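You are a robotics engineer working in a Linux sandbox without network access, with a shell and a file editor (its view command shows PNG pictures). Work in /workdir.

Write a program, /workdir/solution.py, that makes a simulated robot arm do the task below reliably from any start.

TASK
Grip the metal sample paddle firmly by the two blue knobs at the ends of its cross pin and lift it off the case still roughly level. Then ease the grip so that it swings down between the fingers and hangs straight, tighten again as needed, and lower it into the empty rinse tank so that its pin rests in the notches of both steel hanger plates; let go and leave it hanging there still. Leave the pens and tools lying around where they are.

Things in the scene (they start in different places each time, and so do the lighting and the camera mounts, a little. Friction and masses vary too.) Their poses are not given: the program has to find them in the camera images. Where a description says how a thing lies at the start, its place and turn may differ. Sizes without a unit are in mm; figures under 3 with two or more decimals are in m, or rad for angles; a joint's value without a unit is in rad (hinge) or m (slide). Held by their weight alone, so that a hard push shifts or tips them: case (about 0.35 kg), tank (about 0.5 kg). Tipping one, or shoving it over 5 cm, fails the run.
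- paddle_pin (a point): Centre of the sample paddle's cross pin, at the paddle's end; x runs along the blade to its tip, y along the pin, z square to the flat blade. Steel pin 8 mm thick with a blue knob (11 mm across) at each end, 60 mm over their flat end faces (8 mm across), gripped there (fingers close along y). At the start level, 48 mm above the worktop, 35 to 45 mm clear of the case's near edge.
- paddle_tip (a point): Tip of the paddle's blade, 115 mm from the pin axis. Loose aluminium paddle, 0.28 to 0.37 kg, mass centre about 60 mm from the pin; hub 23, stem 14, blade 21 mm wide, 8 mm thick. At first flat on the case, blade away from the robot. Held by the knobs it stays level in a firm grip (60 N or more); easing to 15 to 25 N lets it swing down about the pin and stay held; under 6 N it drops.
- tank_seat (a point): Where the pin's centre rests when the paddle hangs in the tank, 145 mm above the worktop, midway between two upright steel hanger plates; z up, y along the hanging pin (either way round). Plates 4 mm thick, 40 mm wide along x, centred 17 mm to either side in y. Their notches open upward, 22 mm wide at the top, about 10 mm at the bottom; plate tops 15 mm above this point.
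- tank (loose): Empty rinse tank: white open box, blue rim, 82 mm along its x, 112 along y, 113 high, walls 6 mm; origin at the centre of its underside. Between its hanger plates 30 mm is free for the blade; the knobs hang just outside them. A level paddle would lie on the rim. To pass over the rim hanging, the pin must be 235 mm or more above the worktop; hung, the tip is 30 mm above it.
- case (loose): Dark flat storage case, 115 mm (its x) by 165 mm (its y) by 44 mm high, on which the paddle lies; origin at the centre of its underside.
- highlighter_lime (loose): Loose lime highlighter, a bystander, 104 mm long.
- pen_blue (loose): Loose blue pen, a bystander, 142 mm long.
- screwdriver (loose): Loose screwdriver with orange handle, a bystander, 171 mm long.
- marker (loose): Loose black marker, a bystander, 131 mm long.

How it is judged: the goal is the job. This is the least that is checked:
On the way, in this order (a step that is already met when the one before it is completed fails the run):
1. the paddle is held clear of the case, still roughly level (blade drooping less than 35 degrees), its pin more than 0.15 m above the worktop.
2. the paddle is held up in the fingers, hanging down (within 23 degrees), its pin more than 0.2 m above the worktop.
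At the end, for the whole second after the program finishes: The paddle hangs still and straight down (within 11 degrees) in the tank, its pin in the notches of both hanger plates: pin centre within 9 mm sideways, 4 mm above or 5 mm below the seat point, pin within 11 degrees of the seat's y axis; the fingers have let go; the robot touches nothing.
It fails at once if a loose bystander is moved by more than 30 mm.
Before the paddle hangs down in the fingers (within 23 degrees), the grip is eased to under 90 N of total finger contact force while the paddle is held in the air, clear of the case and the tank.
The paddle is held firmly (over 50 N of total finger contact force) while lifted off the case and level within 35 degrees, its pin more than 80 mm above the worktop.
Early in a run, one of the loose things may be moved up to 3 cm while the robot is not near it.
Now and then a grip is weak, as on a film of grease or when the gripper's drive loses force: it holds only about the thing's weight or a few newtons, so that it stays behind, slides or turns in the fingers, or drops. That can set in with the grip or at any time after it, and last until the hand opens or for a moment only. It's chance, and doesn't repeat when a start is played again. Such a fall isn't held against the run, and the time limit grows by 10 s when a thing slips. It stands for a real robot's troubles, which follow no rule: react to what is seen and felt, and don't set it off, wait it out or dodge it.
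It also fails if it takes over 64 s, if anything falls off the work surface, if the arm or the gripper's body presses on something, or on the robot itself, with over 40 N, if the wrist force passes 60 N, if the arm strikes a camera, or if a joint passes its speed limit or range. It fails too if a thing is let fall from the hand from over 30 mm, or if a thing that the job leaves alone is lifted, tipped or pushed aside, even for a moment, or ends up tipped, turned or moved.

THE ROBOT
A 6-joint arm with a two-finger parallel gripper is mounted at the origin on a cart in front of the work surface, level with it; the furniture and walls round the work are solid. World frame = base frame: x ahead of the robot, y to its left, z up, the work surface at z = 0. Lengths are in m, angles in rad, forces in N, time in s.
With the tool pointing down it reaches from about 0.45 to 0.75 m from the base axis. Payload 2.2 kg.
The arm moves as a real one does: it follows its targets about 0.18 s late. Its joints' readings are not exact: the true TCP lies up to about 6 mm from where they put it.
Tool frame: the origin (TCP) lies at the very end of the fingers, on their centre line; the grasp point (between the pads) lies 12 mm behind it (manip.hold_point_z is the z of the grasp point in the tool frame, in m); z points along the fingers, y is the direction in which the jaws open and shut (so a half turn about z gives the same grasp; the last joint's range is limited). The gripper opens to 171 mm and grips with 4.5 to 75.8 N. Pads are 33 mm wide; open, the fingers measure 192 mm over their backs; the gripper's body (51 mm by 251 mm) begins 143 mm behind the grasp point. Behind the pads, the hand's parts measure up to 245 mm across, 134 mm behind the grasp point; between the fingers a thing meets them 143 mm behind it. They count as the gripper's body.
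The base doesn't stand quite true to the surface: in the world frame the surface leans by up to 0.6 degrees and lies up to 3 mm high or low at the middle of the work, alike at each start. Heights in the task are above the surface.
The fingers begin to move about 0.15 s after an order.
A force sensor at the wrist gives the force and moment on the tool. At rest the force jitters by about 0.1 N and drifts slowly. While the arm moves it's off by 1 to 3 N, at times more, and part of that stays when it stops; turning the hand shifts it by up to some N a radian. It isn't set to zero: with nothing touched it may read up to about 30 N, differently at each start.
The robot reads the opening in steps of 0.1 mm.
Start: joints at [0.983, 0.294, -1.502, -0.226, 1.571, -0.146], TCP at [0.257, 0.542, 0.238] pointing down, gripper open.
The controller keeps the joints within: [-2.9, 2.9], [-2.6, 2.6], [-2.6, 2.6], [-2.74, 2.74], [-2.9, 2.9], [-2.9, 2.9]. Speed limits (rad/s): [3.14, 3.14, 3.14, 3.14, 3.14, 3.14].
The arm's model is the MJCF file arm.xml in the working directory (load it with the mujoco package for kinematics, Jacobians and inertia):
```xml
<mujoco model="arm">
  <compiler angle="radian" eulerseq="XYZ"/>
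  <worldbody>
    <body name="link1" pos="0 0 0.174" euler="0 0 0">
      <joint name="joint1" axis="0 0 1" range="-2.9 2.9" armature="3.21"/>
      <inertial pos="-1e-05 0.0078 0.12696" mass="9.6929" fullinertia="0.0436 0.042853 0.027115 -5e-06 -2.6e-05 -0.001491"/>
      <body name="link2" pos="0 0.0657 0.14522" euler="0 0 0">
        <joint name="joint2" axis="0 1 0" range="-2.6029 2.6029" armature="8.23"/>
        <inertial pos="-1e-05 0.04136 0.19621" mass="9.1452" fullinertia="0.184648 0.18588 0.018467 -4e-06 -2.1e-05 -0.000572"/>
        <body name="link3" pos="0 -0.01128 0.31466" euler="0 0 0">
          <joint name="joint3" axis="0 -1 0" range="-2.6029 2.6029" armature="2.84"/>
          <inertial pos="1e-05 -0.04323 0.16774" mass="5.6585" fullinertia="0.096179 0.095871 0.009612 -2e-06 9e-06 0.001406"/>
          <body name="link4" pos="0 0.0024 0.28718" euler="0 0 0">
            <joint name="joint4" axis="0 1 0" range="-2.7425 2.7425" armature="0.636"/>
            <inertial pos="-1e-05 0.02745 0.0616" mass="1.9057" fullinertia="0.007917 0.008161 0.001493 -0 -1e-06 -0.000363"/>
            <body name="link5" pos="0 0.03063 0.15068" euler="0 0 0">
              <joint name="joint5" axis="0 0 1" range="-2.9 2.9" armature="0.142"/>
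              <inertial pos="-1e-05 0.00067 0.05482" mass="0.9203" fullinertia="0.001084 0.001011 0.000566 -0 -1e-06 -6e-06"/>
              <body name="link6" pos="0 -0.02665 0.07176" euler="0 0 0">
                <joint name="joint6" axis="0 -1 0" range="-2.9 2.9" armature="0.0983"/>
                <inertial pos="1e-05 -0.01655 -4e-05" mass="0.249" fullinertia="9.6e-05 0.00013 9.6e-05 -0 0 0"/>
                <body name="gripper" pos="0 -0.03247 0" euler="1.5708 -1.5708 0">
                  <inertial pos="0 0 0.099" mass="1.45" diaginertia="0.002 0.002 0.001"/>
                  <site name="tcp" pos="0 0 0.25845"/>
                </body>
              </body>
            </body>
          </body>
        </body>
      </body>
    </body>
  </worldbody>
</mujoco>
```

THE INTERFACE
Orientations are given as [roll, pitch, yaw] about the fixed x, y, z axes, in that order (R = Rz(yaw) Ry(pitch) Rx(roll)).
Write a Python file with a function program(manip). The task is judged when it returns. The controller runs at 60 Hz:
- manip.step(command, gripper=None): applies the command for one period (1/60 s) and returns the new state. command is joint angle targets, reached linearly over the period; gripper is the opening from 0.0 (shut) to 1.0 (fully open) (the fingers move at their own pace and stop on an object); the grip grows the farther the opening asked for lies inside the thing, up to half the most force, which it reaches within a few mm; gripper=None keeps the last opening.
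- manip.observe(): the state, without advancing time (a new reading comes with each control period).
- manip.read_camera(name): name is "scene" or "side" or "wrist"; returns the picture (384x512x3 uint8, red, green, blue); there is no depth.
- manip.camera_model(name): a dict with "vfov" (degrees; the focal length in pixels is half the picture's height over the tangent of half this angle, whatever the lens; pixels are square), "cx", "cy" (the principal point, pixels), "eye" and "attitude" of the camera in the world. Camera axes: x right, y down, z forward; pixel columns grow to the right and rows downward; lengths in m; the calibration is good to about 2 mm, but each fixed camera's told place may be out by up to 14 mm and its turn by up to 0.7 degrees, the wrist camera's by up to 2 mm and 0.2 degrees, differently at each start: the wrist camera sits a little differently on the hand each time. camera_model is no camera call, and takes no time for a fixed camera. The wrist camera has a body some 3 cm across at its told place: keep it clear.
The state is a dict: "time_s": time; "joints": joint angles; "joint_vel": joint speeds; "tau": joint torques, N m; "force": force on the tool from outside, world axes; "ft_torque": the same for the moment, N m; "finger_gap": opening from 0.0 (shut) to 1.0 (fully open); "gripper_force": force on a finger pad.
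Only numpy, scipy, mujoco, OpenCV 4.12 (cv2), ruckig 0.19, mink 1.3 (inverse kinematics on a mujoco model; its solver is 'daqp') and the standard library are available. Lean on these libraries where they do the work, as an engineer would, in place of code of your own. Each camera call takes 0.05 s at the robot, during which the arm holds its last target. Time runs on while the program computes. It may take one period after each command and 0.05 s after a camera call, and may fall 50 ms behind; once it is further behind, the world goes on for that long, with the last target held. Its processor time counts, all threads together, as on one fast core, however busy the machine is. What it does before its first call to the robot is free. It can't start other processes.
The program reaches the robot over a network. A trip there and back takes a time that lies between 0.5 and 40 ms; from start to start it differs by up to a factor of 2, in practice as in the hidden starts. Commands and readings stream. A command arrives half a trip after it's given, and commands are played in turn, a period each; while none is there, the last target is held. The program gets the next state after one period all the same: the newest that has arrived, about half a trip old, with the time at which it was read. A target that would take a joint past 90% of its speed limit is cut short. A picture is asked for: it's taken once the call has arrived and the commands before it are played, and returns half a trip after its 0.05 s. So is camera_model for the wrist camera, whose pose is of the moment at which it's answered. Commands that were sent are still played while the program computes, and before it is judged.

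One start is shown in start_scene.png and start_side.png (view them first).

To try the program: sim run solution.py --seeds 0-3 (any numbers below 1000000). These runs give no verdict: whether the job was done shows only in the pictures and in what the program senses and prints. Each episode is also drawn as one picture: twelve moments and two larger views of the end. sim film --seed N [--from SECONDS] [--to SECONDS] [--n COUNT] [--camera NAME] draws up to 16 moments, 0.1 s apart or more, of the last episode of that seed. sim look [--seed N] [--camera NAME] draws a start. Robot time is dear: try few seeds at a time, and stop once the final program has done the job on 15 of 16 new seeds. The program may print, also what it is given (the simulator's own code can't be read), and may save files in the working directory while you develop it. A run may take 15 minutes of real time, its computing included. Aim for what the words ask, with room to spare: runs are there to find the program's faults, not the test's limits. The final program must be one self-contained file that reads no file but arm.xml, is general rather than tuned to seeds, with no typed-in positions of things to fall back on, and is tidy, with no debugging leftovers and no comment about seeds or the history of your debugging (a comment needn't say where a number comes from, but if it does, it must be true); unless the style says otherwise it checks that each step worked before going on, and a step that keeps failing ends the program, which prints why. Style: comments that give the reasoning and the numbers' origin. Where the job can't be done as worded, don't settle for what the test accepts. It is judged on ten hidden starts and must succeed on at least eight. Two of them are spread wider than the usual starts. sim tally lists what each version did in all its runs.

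View /workdir/start_scene.png

View /workdir/start_side.png

```bash
cd /workdir; ls -la; cat arm.xml; sim --help; sim run --help; sim look --help; sim film --help; nproc; python -V
```

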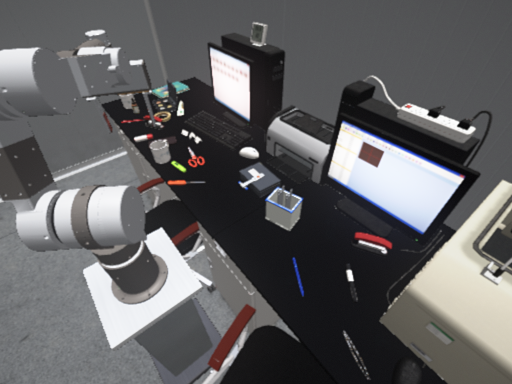

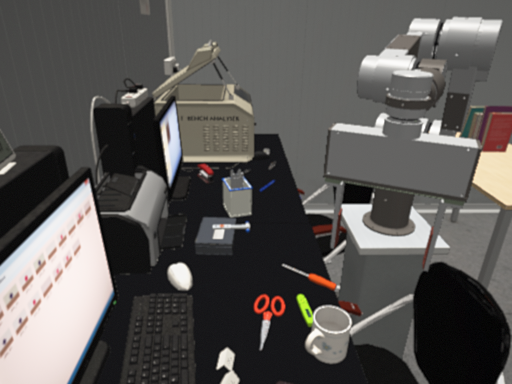

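```text
total 532
drwxr-xr-x  3 agent agent   4096 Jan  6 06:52 .
drwxr-xr-x 23 root  root    4096 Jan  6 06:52 ..
-rw-r--r--  1 agent agent   2104 Jan  1  1970 arm.xml
drwxr-xr-x  2 agent agent   4096 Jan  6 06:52 pics
-rw-r--r--  1 agent agent 263650 Jan  1  1970 start_scene.png
-rw-r--r--  1 agent agent 259274 Jan  1  1970 start_side.png
<mujoco model="arm">
  <compiler angle="radian" eulerseq="XYZ"/>
  <worldbody>
    <body name="link1" pos="0 0 0.174" euler="0 0 0">
      <joint name="joint1" axis="0 0 1" range="-2.9 2.9" armature="3.21"/>
      <inertial pos="-1e-05 0.0078 0.12696" mass="9.6929" fullinertia="0.0436 0.042853 0.027115 -5e-06 -2.6e-05 -0.001491"/>
      <body name="link2" pos="0 0.0657 0.14522" euler="0 0 0">
        <joint name="joint2" axis="0 1 0" range="-2.6029 2.6029" armature="8.23"/>
        <inertial pos="-1e-05 0.04136 0.19621" mass="9.1452" fullinertia="0.184648 0.18588 0.018467 -4e-06 -2.1e-05 -0.000572"/>
        <body name="link3" pos="0 -0.01128 0.31466" euler="0 0 0">
          <joint name="joint3" axis="0 -1 0" range="-2.6029 2.6029" armature="2.84"/>
          <inertial pos="1e-05 -0.04323 0.16774" mass="5.6585" fullinertia="0.096179 0.095871 0.009612 -2e-06 9e-06 0.001406"/>
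          <body name="link4" pos="0 0.0024 0.28718" euler="0 0 0">
            <joint name="joint4" axis="0 1 0" range="-2.7425 2.7425" armature="0.636"/>
            <inertial pos="-1e-05 0.02745 0.0616" mass="1.9057" fullinertia="0.007917 0.008161 0.001493 -0 -1e-06 -0.000363"/>
            <body name="link5" pos="0 0.03063 0.15068" euler="0 0 0">
              <joint name="joint5" axis="0 0 1" range="-2.9 2.9" armature="0.142"/>
              <inertial pos="-1e-05 0.00067 0.05482" mass="0.9203" fullinertia="0.001084 0.001011 0.000566 -0 -1e-06 -6e-06"/>
              <body name="link6" pos="0 -0.02665 0.07176" euler="0 0 0">
                <joint name="joint6" axis="0 -1 0" range="-2.9 2.9" armature="0.0983"/>
                <inertial pos="1e-05 -0.01655 -4e-05" mass="0.249" fullinertia="9.6e-05 0.00013 9.6e-05 -0 0 0"/>
                <body name="gripper" pos="0 -0.03247 0" euler="1.5708 -1.5708 0">
                  <inertial pos="0 0 0.099" mass="1.45" diaginertia="0.002 0.002 0.001"/>
                  <site name="tcp" pos="0 0 0.25845"/>
                </body>
              </body>
            </body>
          </body>
        </body>
      </body>
    </body>
  </worldbody>
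</mujoco>usage: sim [-h] {run,look,film,tally} ...

positional arguments:
  {run,look,film,tally}

options:
  -h, --help            show this help message and exit
usage: sim run [-h] [--seeds SEEDS] [--film] program

positional arguments:
  program

options:
  -h, --help     show this help message and exit
  --seeds SEEDS
  --film
usage: sim look [-h] [--seed SEED] [--camera CAMERA]

options:
  -h, --help       show this help message and exit
  --seed SEED
  --camera CAMERA
usage: sim film [-h] [--seed SEED] [--from START] [--to STOP] [--n N]
                [--camera CAMERA]

options:
  -h, --help       show this help message and exit
  --seed SEED
  --from START
  --to STOP
  --n N
  --camera CAMERA
4
Python 3.13.15
```

```bash
cd /workdir; for s in 0 1 2 3 4 5; do sim look --seed $s; done; sim look --seed 0 --camera wrist; ls pics; sim tally
```

```text
picture: /workdir/pics/look_1.png
picture: /workdir/pics/look_2.png
picture: /workdir/pics/look_3.png
picture: /workdir/pics/look_4.png
picture: /workdir/pics/look_5.png
picture: /workdir/pics/look_6.png
picture: /workdir/pics/look_7.png
look_1.png
look_2.png
look_3.png
look_4.png
look_5.png
look_6.png
look_7.png
no runs yet
```

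```bash
cd /workdir; python -c "
import cv2,numpy as np
ims=[cv2.imread(f'pics/look_{i}.png') for i in range(1,8)]
print([i.shape for i in ims])
cv2.imwrite('m.png',np.vstack([np.hstack(ims[:3]),np.hstack(ims[3:6])]))
"
```

View /workdir/m.png

View /workdir/pics/look_7.png

```text
[(384, 512, 3), (384, 512, 3), (384, 512, 3), (384, 512, 3), (384, 512, 3), (384, 512, 3), (384, 512, 3)]
```

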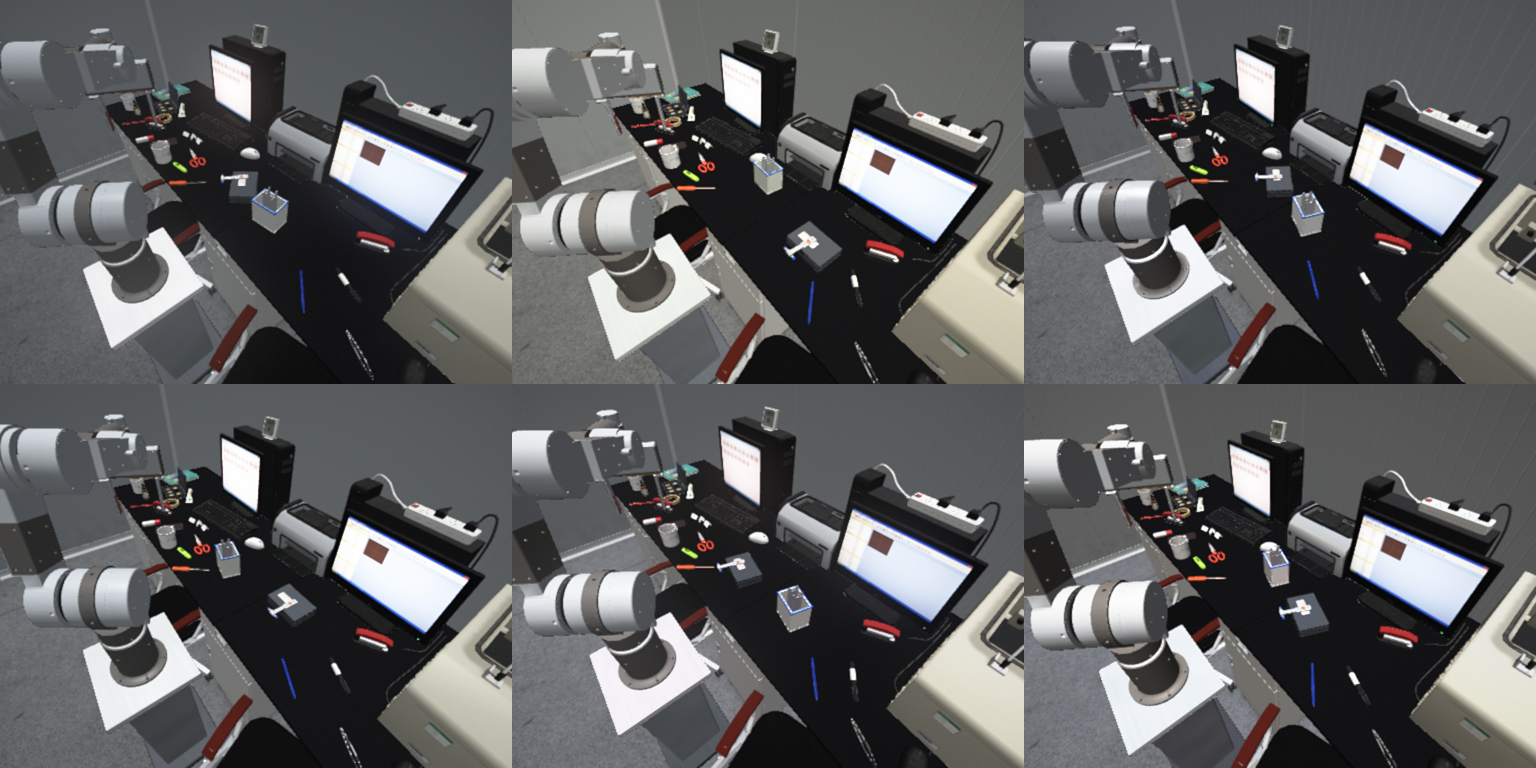

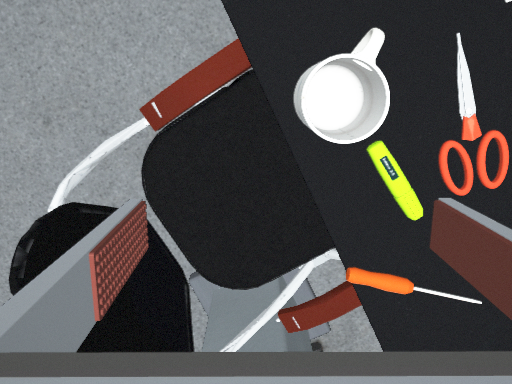

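```bash
cd /workdir; mkdir -p dev; cat > dev/p0.py <<'E'
import numpy as np, mujoco, cv2
from scipy.spatial.transform import Rotation as Ro
def program(manip):
    np.set_printoptions(precision=4,suppress=True)
    m=mujoco.MjModel.from_xml_path('arm.xml'); d=mujoco.MjData(m)
    s=manip.observe(); print(s); print(manip.hold_point_z, [a for a in dir(manip) if a[0]!='_'])
    d.qpos[:]=s['joints']; mujoco.mj_kinematics(m,d)
    p=d.site_xpos[0]; R=d.site_xmat[0].reshape(3,3); print(p,R)
    for c in ['scene','side','wrist']:
        cm=manip.camera_model(c); print(c,cm)
    Rc=Ro.from_euler('xyz',cm['attitude']).as_matrix()
    print(R.T@(np.array(cm['eye'])-p), R.T@Rc)
E
sim run dev/p0.py --seeds 0
```

```text
seed 0: ran (1.32 s)
  peaks (forces smoothed over 0.04 s; joint_speed as a share of its limit): {'wrist_N': 0.09, 'joint_speed': 0.0}
  printed:
    {'time_s': 0.0, 'joints': array([ 0.9825,  0.3021, -1.5023, -0.2204,  1.5708, -0.1464]), 'joint_vel': array([-0.0021, -0.0002,  0.0001, -0.0002, -0.0027,  0.0001]), 'tau': array([  0.4353, -43.6019,  30.3565,  -6.2834,  -0.0209,   0.0043]), 'force': array([  4.1208,   7.9431, -13.3061]), 'ft_torque': array([ 0.1895, -0.2386, -0.0831]), 'gripper_force': 0.0, 'finger_gap': 0.9999124956247814}
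    -0.0115 ['PlanningError', 'camera_model', 'hold_point_z', 'observe', 'read_camera', 'step']
    [0.2553 0.5404 0.2326] [[ 0.4276  0.9039 -0.0074]
     [ 0.9039 -0.4276 -0.011 ]
     [-0.0131 -0.002  -0.9999]]
    scene {'vfov': 72.58792079377284, 'cx': 254.97082002761843, 'cy': 197.20322294425682, 'eye': array([ 0.0287, -0.6045,  0.8135]), 'attitude': array([-2.3409,  0.0225, -0.6799])}
    side {'vfov': 54.18582295705513, 'cx': 249.27065671540424, 'cy': 193.1193944080132, 'eye': array([0.5437, 1.1867, 0.6382]), 'attitude': array([-1.9836,  0.0145,  3.0824])}
    wrist {'vfov': 50.01557644732735, 'cx': 252.28021297834954, 'cy': 182.41104620337615, 'eye': array([0.2711, 0.6232, 0.4703]), 'attitude': array([ 2.9097,  0.0016, -0.442 ])}
    [ 0.0786 -0.0216 -0.2387] [[-0.0001 -0.9762 -0.217 ]
     [ 1.     -0.0002  0.0004]
     [-0.0004 -0.217   0.9762]]
1 run
```

```bash
cd /workdir; sim look --seed 0 --camera side; cat > dev/g.py <<'E'
import numpy as np, cv2
from scipy.spatial.transform import Rotation as Ro
S=dict(vfov=72.5879,cx=254.97,cy=197.2,eye=[0.0287,-0.6045,0.8135],attitude=[-2.3409,0.0225,-0.6799])
D=dict(vfov=54.1858,cx=249.27,cy=193.12,eye=[0.5437,1.1867,0.6382],attitude=[-1.9836,0.0145,3.0824])
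def proj(c,P):
    R=Ro.from_euler('xyz',c['attitude']).as_matrix(); f=192/np.tan(np.radians(c['vfov'])/2)
    q=(P-np.array(c['eye']))@R
    return np.stack([c['cx']+f*q[...,0]/q[...,2],c['cy']+f*q[...,1]/q[...,2]],-1)
def ortho(im,c,z):
    X,Y=np.meshgrid(np.arange(1.1,0.2,-0.0015),np.arange(0.6,-0.6,-0.0015),indexing='ij')
    uv=proj(c,np.stack([X,Y,X*0+z],-1)).astype('f4')
    o=cv2.remap(im,uv[...,0],uv[...,1],cv2.INTER_CUBIC)
    o=(255*(o/255)**0.6).astype('u1')
    for x in np.arange(.3,1.1,.1):
        r=int((1.1-x)/.0015); cv2.line(o,(0,r),(800,r),(0,160,0),1); cv2.putText(o,'%.1f'%x,(0,r),0,.4,(0,255,255))
    for y in np.arange(-.5,.6,.1):
        r=int((.6-y)/.0015); cv2.line(o,(r,0),(r,600),(0,160,0),1); cv2.putText(o,'%.1f'%y,(r,10),0,.4,(0,255,255))
    return o
if __name__=='__main__':
    a=cv2.imread('pics/look_1.png'); b=cv2.imread('pics/look_8.png')
    cv2.imwrite('m.png',np.vstack([np.hstack([ortho(a,S,0),ortho(b,D,0)]),np.hstack([cv2.resize(a,(800,600)),cv2.resize(b,(800,600))])]))
E
python dev/g.py
```

View /workdir/m.png

```text
picture: /workdir/pics/look_8.png
```

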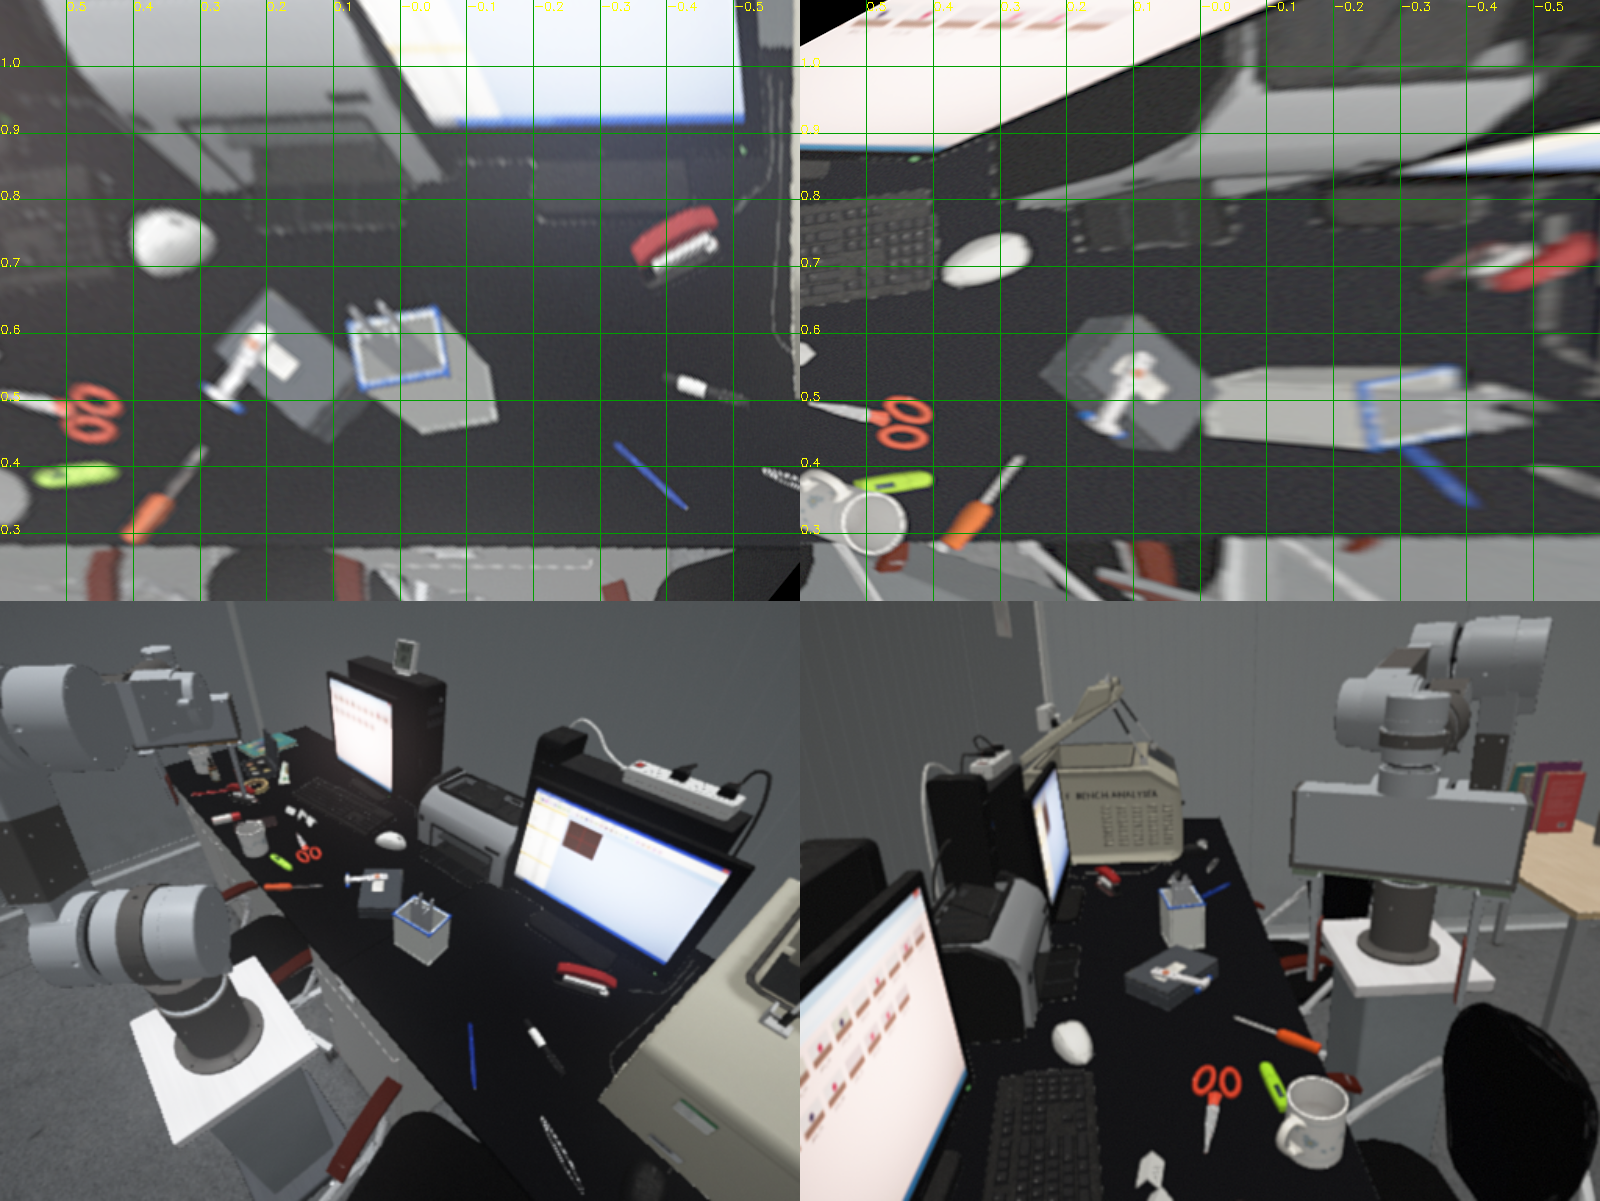

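```bash
cd /workdir; for s in $(seq 6 35); do sim look --seed $s >/dev/null; done; python - <<'E'
import sys; sys.path.insert(0,'dev')
from g import *
t=[ortho(cv2.imread(f'pics/look_{i}.png'),S,0.07)[180:520,130:680] for i in range(9,39)]
t=[cv2.resize(i,None,fx=.7,fy=.7,interpolation=cv2.INTER_AREA) for i in t]
cv2.imwrite('m.png',np.vstack([np.hstack(t[i:i+5]) for i in range(0,30,5)]))
E
```

View /workdir/m.png

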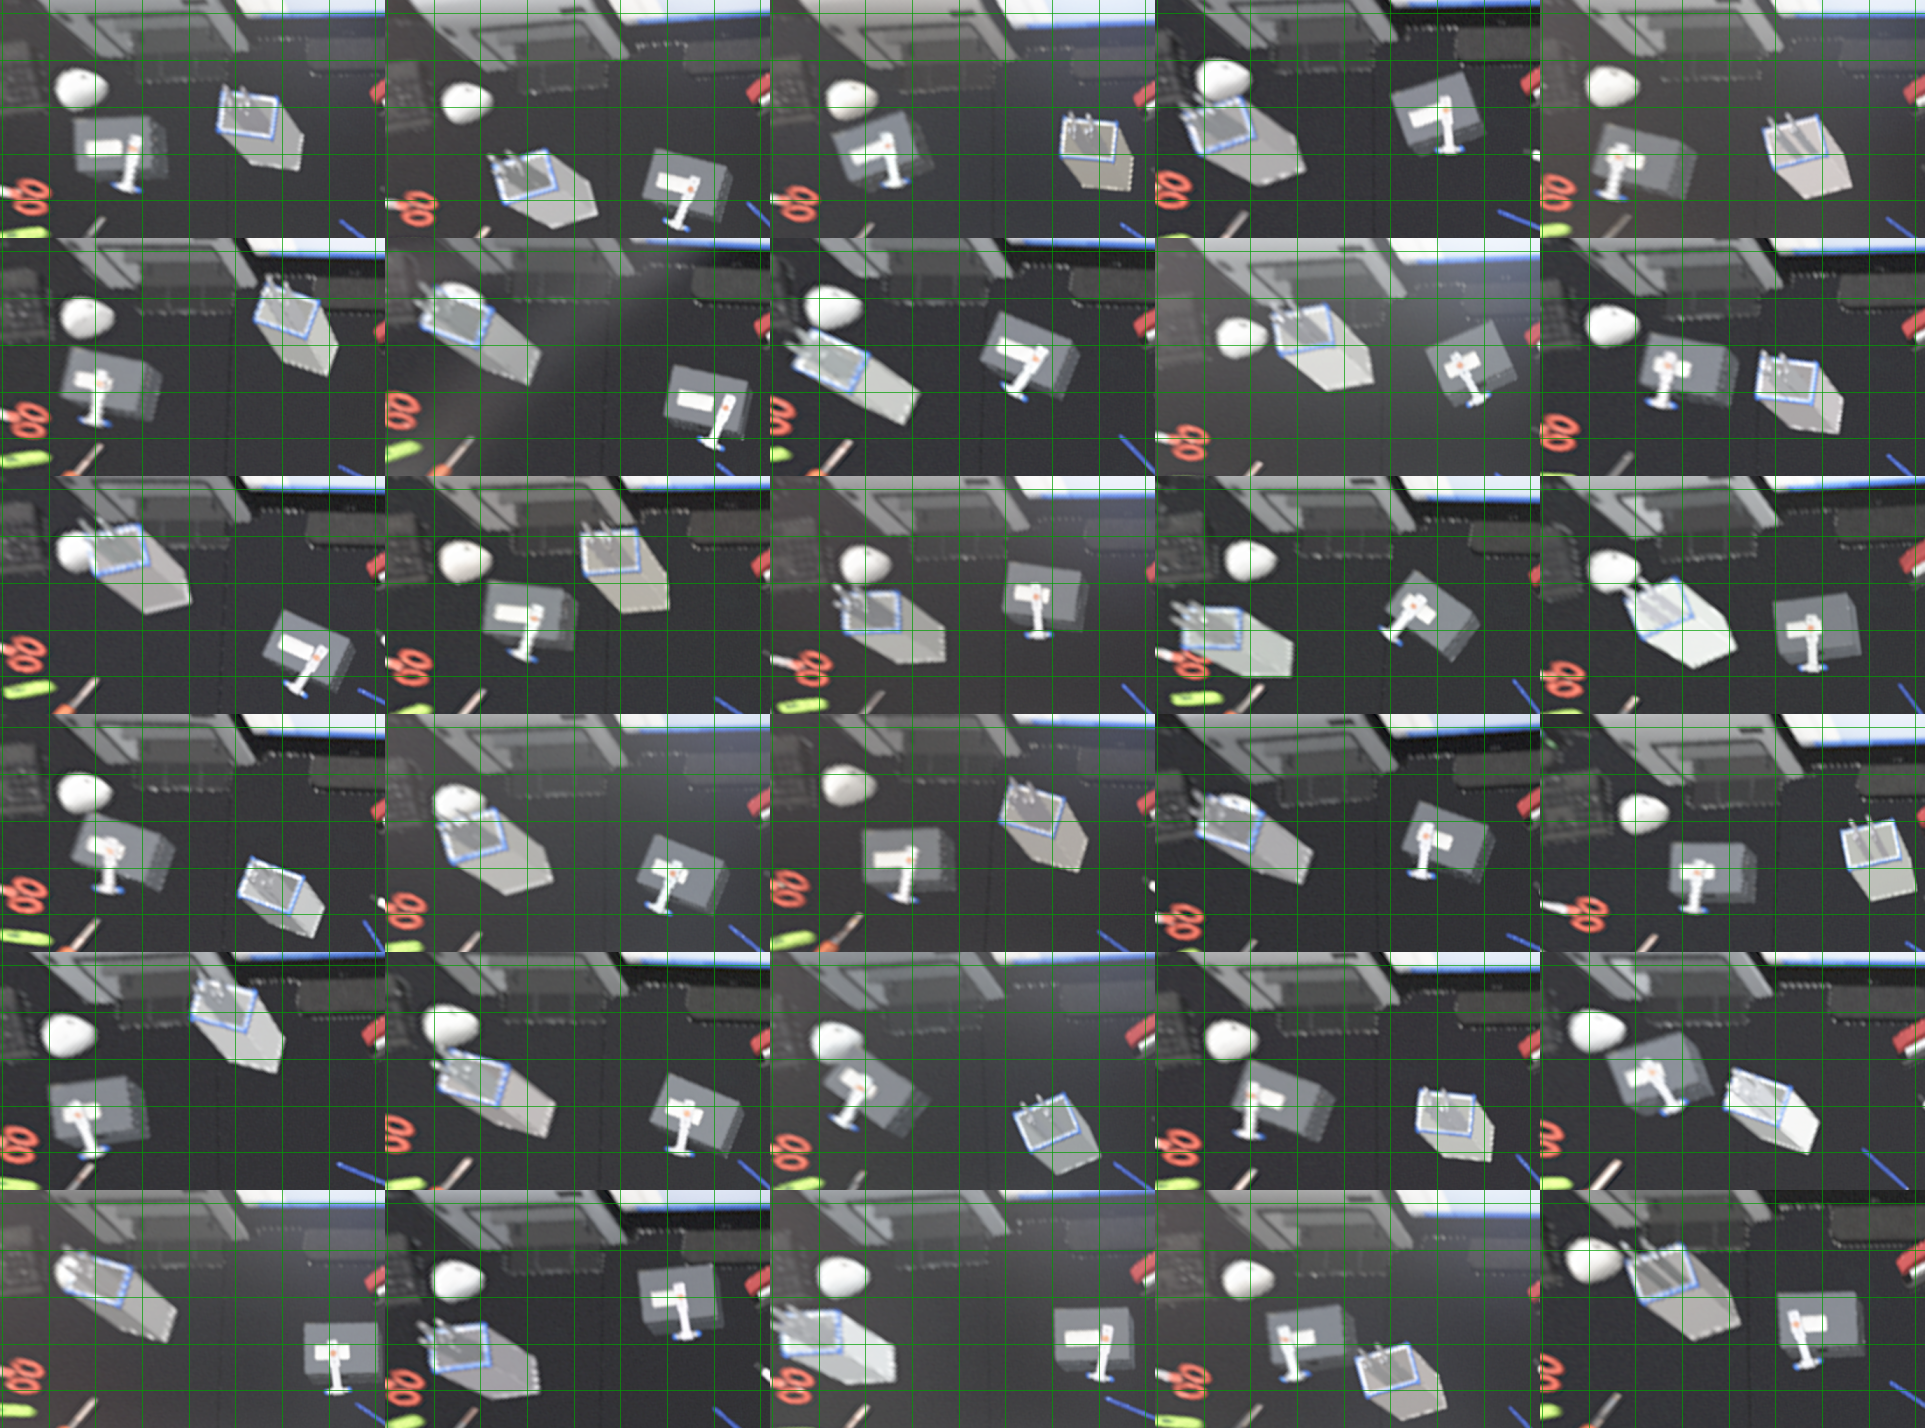

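```bash
cd /workdir; mkdir -p data; cat > dev/p1.py <<'E'
import numpy as np, mujoco, cv2, pickle
from scipy.spatial.transform import Rotation as Ro
m=mujoco.MjModel.from_xml_path('arm.xml'); d=mujoco.MjData(m)
def fk(q):
    d.qpos[:]=q; mujoco.mj_kinematics(m,d); return d.site_xpos[0].copy(), d.site_xmat[0].reshape(3,3).copy()
def Rd(yaw): return Ro.from_euler('xyz',[np.pi,0,yaw]).as_matrix()
def ik(p,R,q):
    q=q.copy(); J=np.zeros((6,6))
    for i in range(50):
        a,b=fk(q); e=np.r_[p-a,Ro.from_matrix(R@b.T).as_rotvec()]
        if abs(e).max()<1e-6: break
        mujoco.mj_comPos(m,d); mujoco.mj_jacSite(m,d,J[:3],J[3:],0)
        dq=np.linalg.solve(J.T@J+1e-5*np.eye(6),J.T@e); q+=dq/max(1,abs(dq).max()/.3)
    return q
def program(manip):
    np.set_printoptions(precision=4,suppress=True,linewidth=150)
    q=manip.observe()['joints'].copy(); out=[]; log=[]
    def go(p,yaw,T):
        nonlocal q
        q1=ik(np.array(p),Rd(yaw),q); n=int(T*60)
        for i in range(1,n+31):
            t=min(1,i/n); c=q+(q1-q)*t**3*(10-15*t+6*t*t); s=manip.step(c); log.append((c,s))
        q=q1
        im=manip.read_camera('wrist'); cm=manip.camera_model('wrist'); s=manip.observe()
        out.append((im,cm,s)); a,b=fk(s['joints'])
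        print(q, a-p, b.T@(cm['eye']-a), s['force'])
    go([.53,.2,.30],0,2); go([.53,0,.30],0,1); go([.53,-.2,.30],0,1)
    go([.50,-.08,.2],0.1,1.2); go([.47,-.08,.2],0.1,.6);go([.50,-.03,.2],0.1,.6); go([.50,-.08,.2],0.8,1)
    go([.47,.185,.2],-.65,1.5); go([.47,.185,.10],-.65,1)
    pickle.dump((out,log),open('data/p1.pkl','wb'))
E
sim run dev/p1.py --seeds 0; python - <<'E'
import pickle,cv2,numpy as np
o,l=pickle.load(open('/workdir/data/p1.pkl','rb'))
t=[i[0][...,::-1] for i in o]
cv2.imwrite('/workdir/m.png',np.vstack([np.hstack(t[i:i+3]) for i in range(0,9,3)]))
E
```

View /workdir/m.png

```text
seed 0: ran (16.6 s)
  peaks (forces smoothed over 0.04 s; joint_speed as a share of its limit): {'wrist_N': 1.88, 'joint_speed': 0.76}
  printed:
    [ 0.2058  0.1606 -1.4529 -0.0427  1.5708  0.2058] [-0.0001  0.0002 -0.    ] [ 0.0786 -0.0216 -0.2387] [  4.4921   7.8015 -13.6775]
    [-0.1658  0.0431 -1.5835 -0.0558  1.5708 -0.1658] [ 0.      0.0004 -0.    ] [ 0.0786 -0.0216 -0.2388] [  4.475    7.6174 -13.3368]
    [-0.5158  0.1606 -1.4529 -0.0427  1.5708 -0.5158] [0.0001 0.0004 0.    ] [ 0.0786 -0.0216 -0.2387] [  4.7689   7.3525 -13.1034]
    [-0.3322  0.0433 -1.9434 -0.4159  1.5708 -0.4322] [ 0.0001 -0.0001  0.0001] [ 0.0786 -0.0216 -0.2387] [  4.8      7.5691 -13.362 ]
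    [-0.3531 -0.0526 -2.0387 -0.4153  1.5708 -0.4531] [ 0.0001 -0.     -0.    ] [ 0.0786 -0.0216 -0.2387] [  4.8487   7.6776 -13.3505]
    [-0.2354  0.0259 -1.9615 -0.4166  1.5708 -0.3354] [-0.0001 -0.0002  0.    ] [ 0.0786 -0.0216 -0.2387] [  4.4079   7.4963 -13.2939]
    [-0.3322  0.0433 -1.9434 -0.4159  1.5708 -1.1322] [0.0001 0.     0.0001] [ 0.0786 -0.0216 -0.2387] [  4.1511   8.2527 -13.1747]
    [ 0.201   0.0393 -1.9476 -0.4161  1.5708  0.851 ] [ 0.0001 -0.0001  0.    ] [ 0.0786 -0.0216 -0.2387] [  4.6169   7.3282 -13.0688]
    [ 0.201   0.2439 -2.1319 -0.805   1.5708  0.851 ] [0.0002 0.0001 0.0003] [ 0.0786 -0.0216 -0.2387] [  4.3824   7.4266 -13.2073]
seed 0 drawn, picture: /workdir/pics/film_2_0.png
1 run
```

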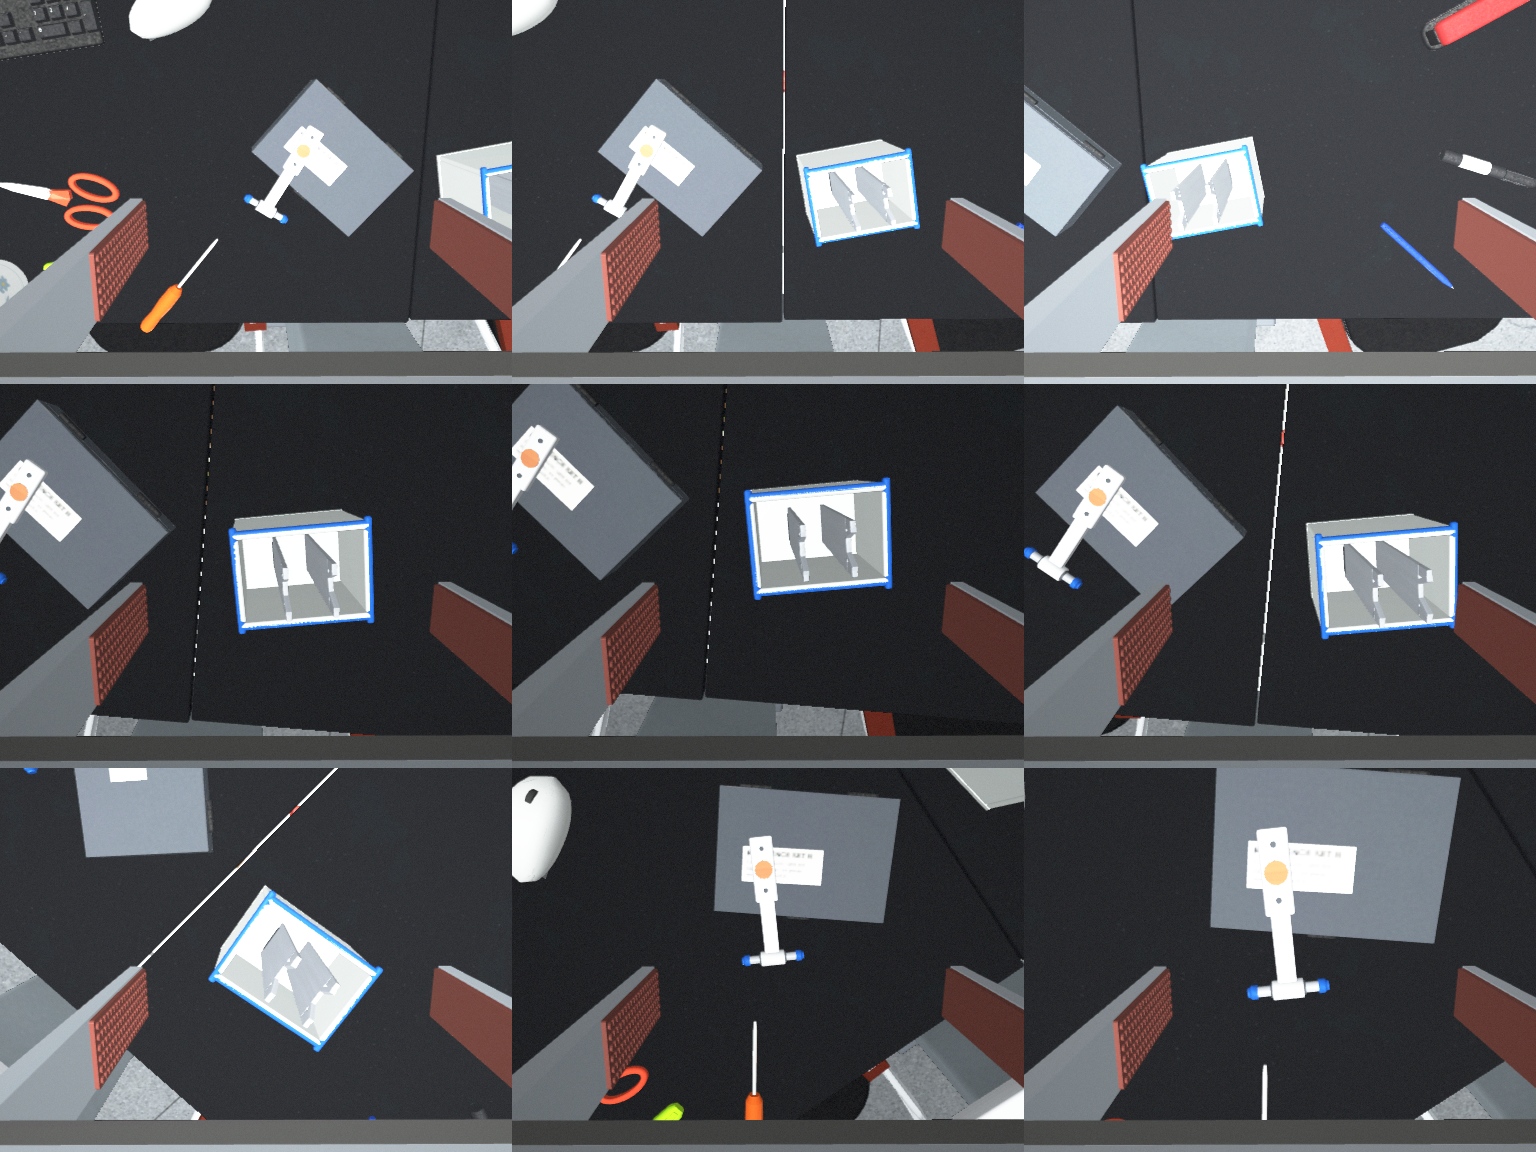

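```bash
cd /workdir; python - <<'E'
import pickle,cv2,numpy as np
o,l=pickle.load(open('/workdir/data/p1.pkl','rb'))
t=[i[0][...,::-1] for i in o]
z=lambda a:cv2.resize(a,(800,700),interpolation=cv2.INTER_NEAREST)
cv2.imwrite('/workdir/m.png',np.vstack([np.hstack([z(t[3][115:255,222:382]),z(t[2][120:260,100:260])]),np.hstack([z(t[8][160:265,205:325]),z(t[0][160:230,225:305])])]))
for im,pts in [(t[3],[(300,143),(372,180)]),(t[2],[(190,155),(232,190)]),(t[8],[(229,224),(299,218)]),(t[0],[(249,199),(283,218)])]:
    for x,y in pts: print(im[y-2:y+3,x].tolist())
E
```

View /workdir/m.png

```text
[[146, 108, 85], [218, 106, 43], [244, 131, 56], [251, 146, 63], [252, 177, 128]]
[[221, 105, 39], [223, 107, 43], [223, 106, 42], [202, 96, 34], [205, 97, 37]]
[[248, 205, 163], [255, 213, 88], [255, 241, 123], [255, 255, 238], [255, 255, 255]]
[[242, 233, 221], [236, 213, 190], [240, 218, 190], [244, 195, 160], [252, 191, 147]]
[[249, 136, 55], [252, 145, 58], [253, 158, 67], [254, 159, 70], [254, 163, 71]]
[[250, 138, 53], [252, 147, 60], [254, 158, 66], [254, 161, 69], [254, 156, 67]]
[[255, 171, 70], [255, 179, 74], [255, 189, 79], [255, 201, 94], [255, 215, 132]]
[[253, 170, 98], [255, 169, 67], [255, 178, 70], [255, 186, 79], [255, 187, 76]]
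```

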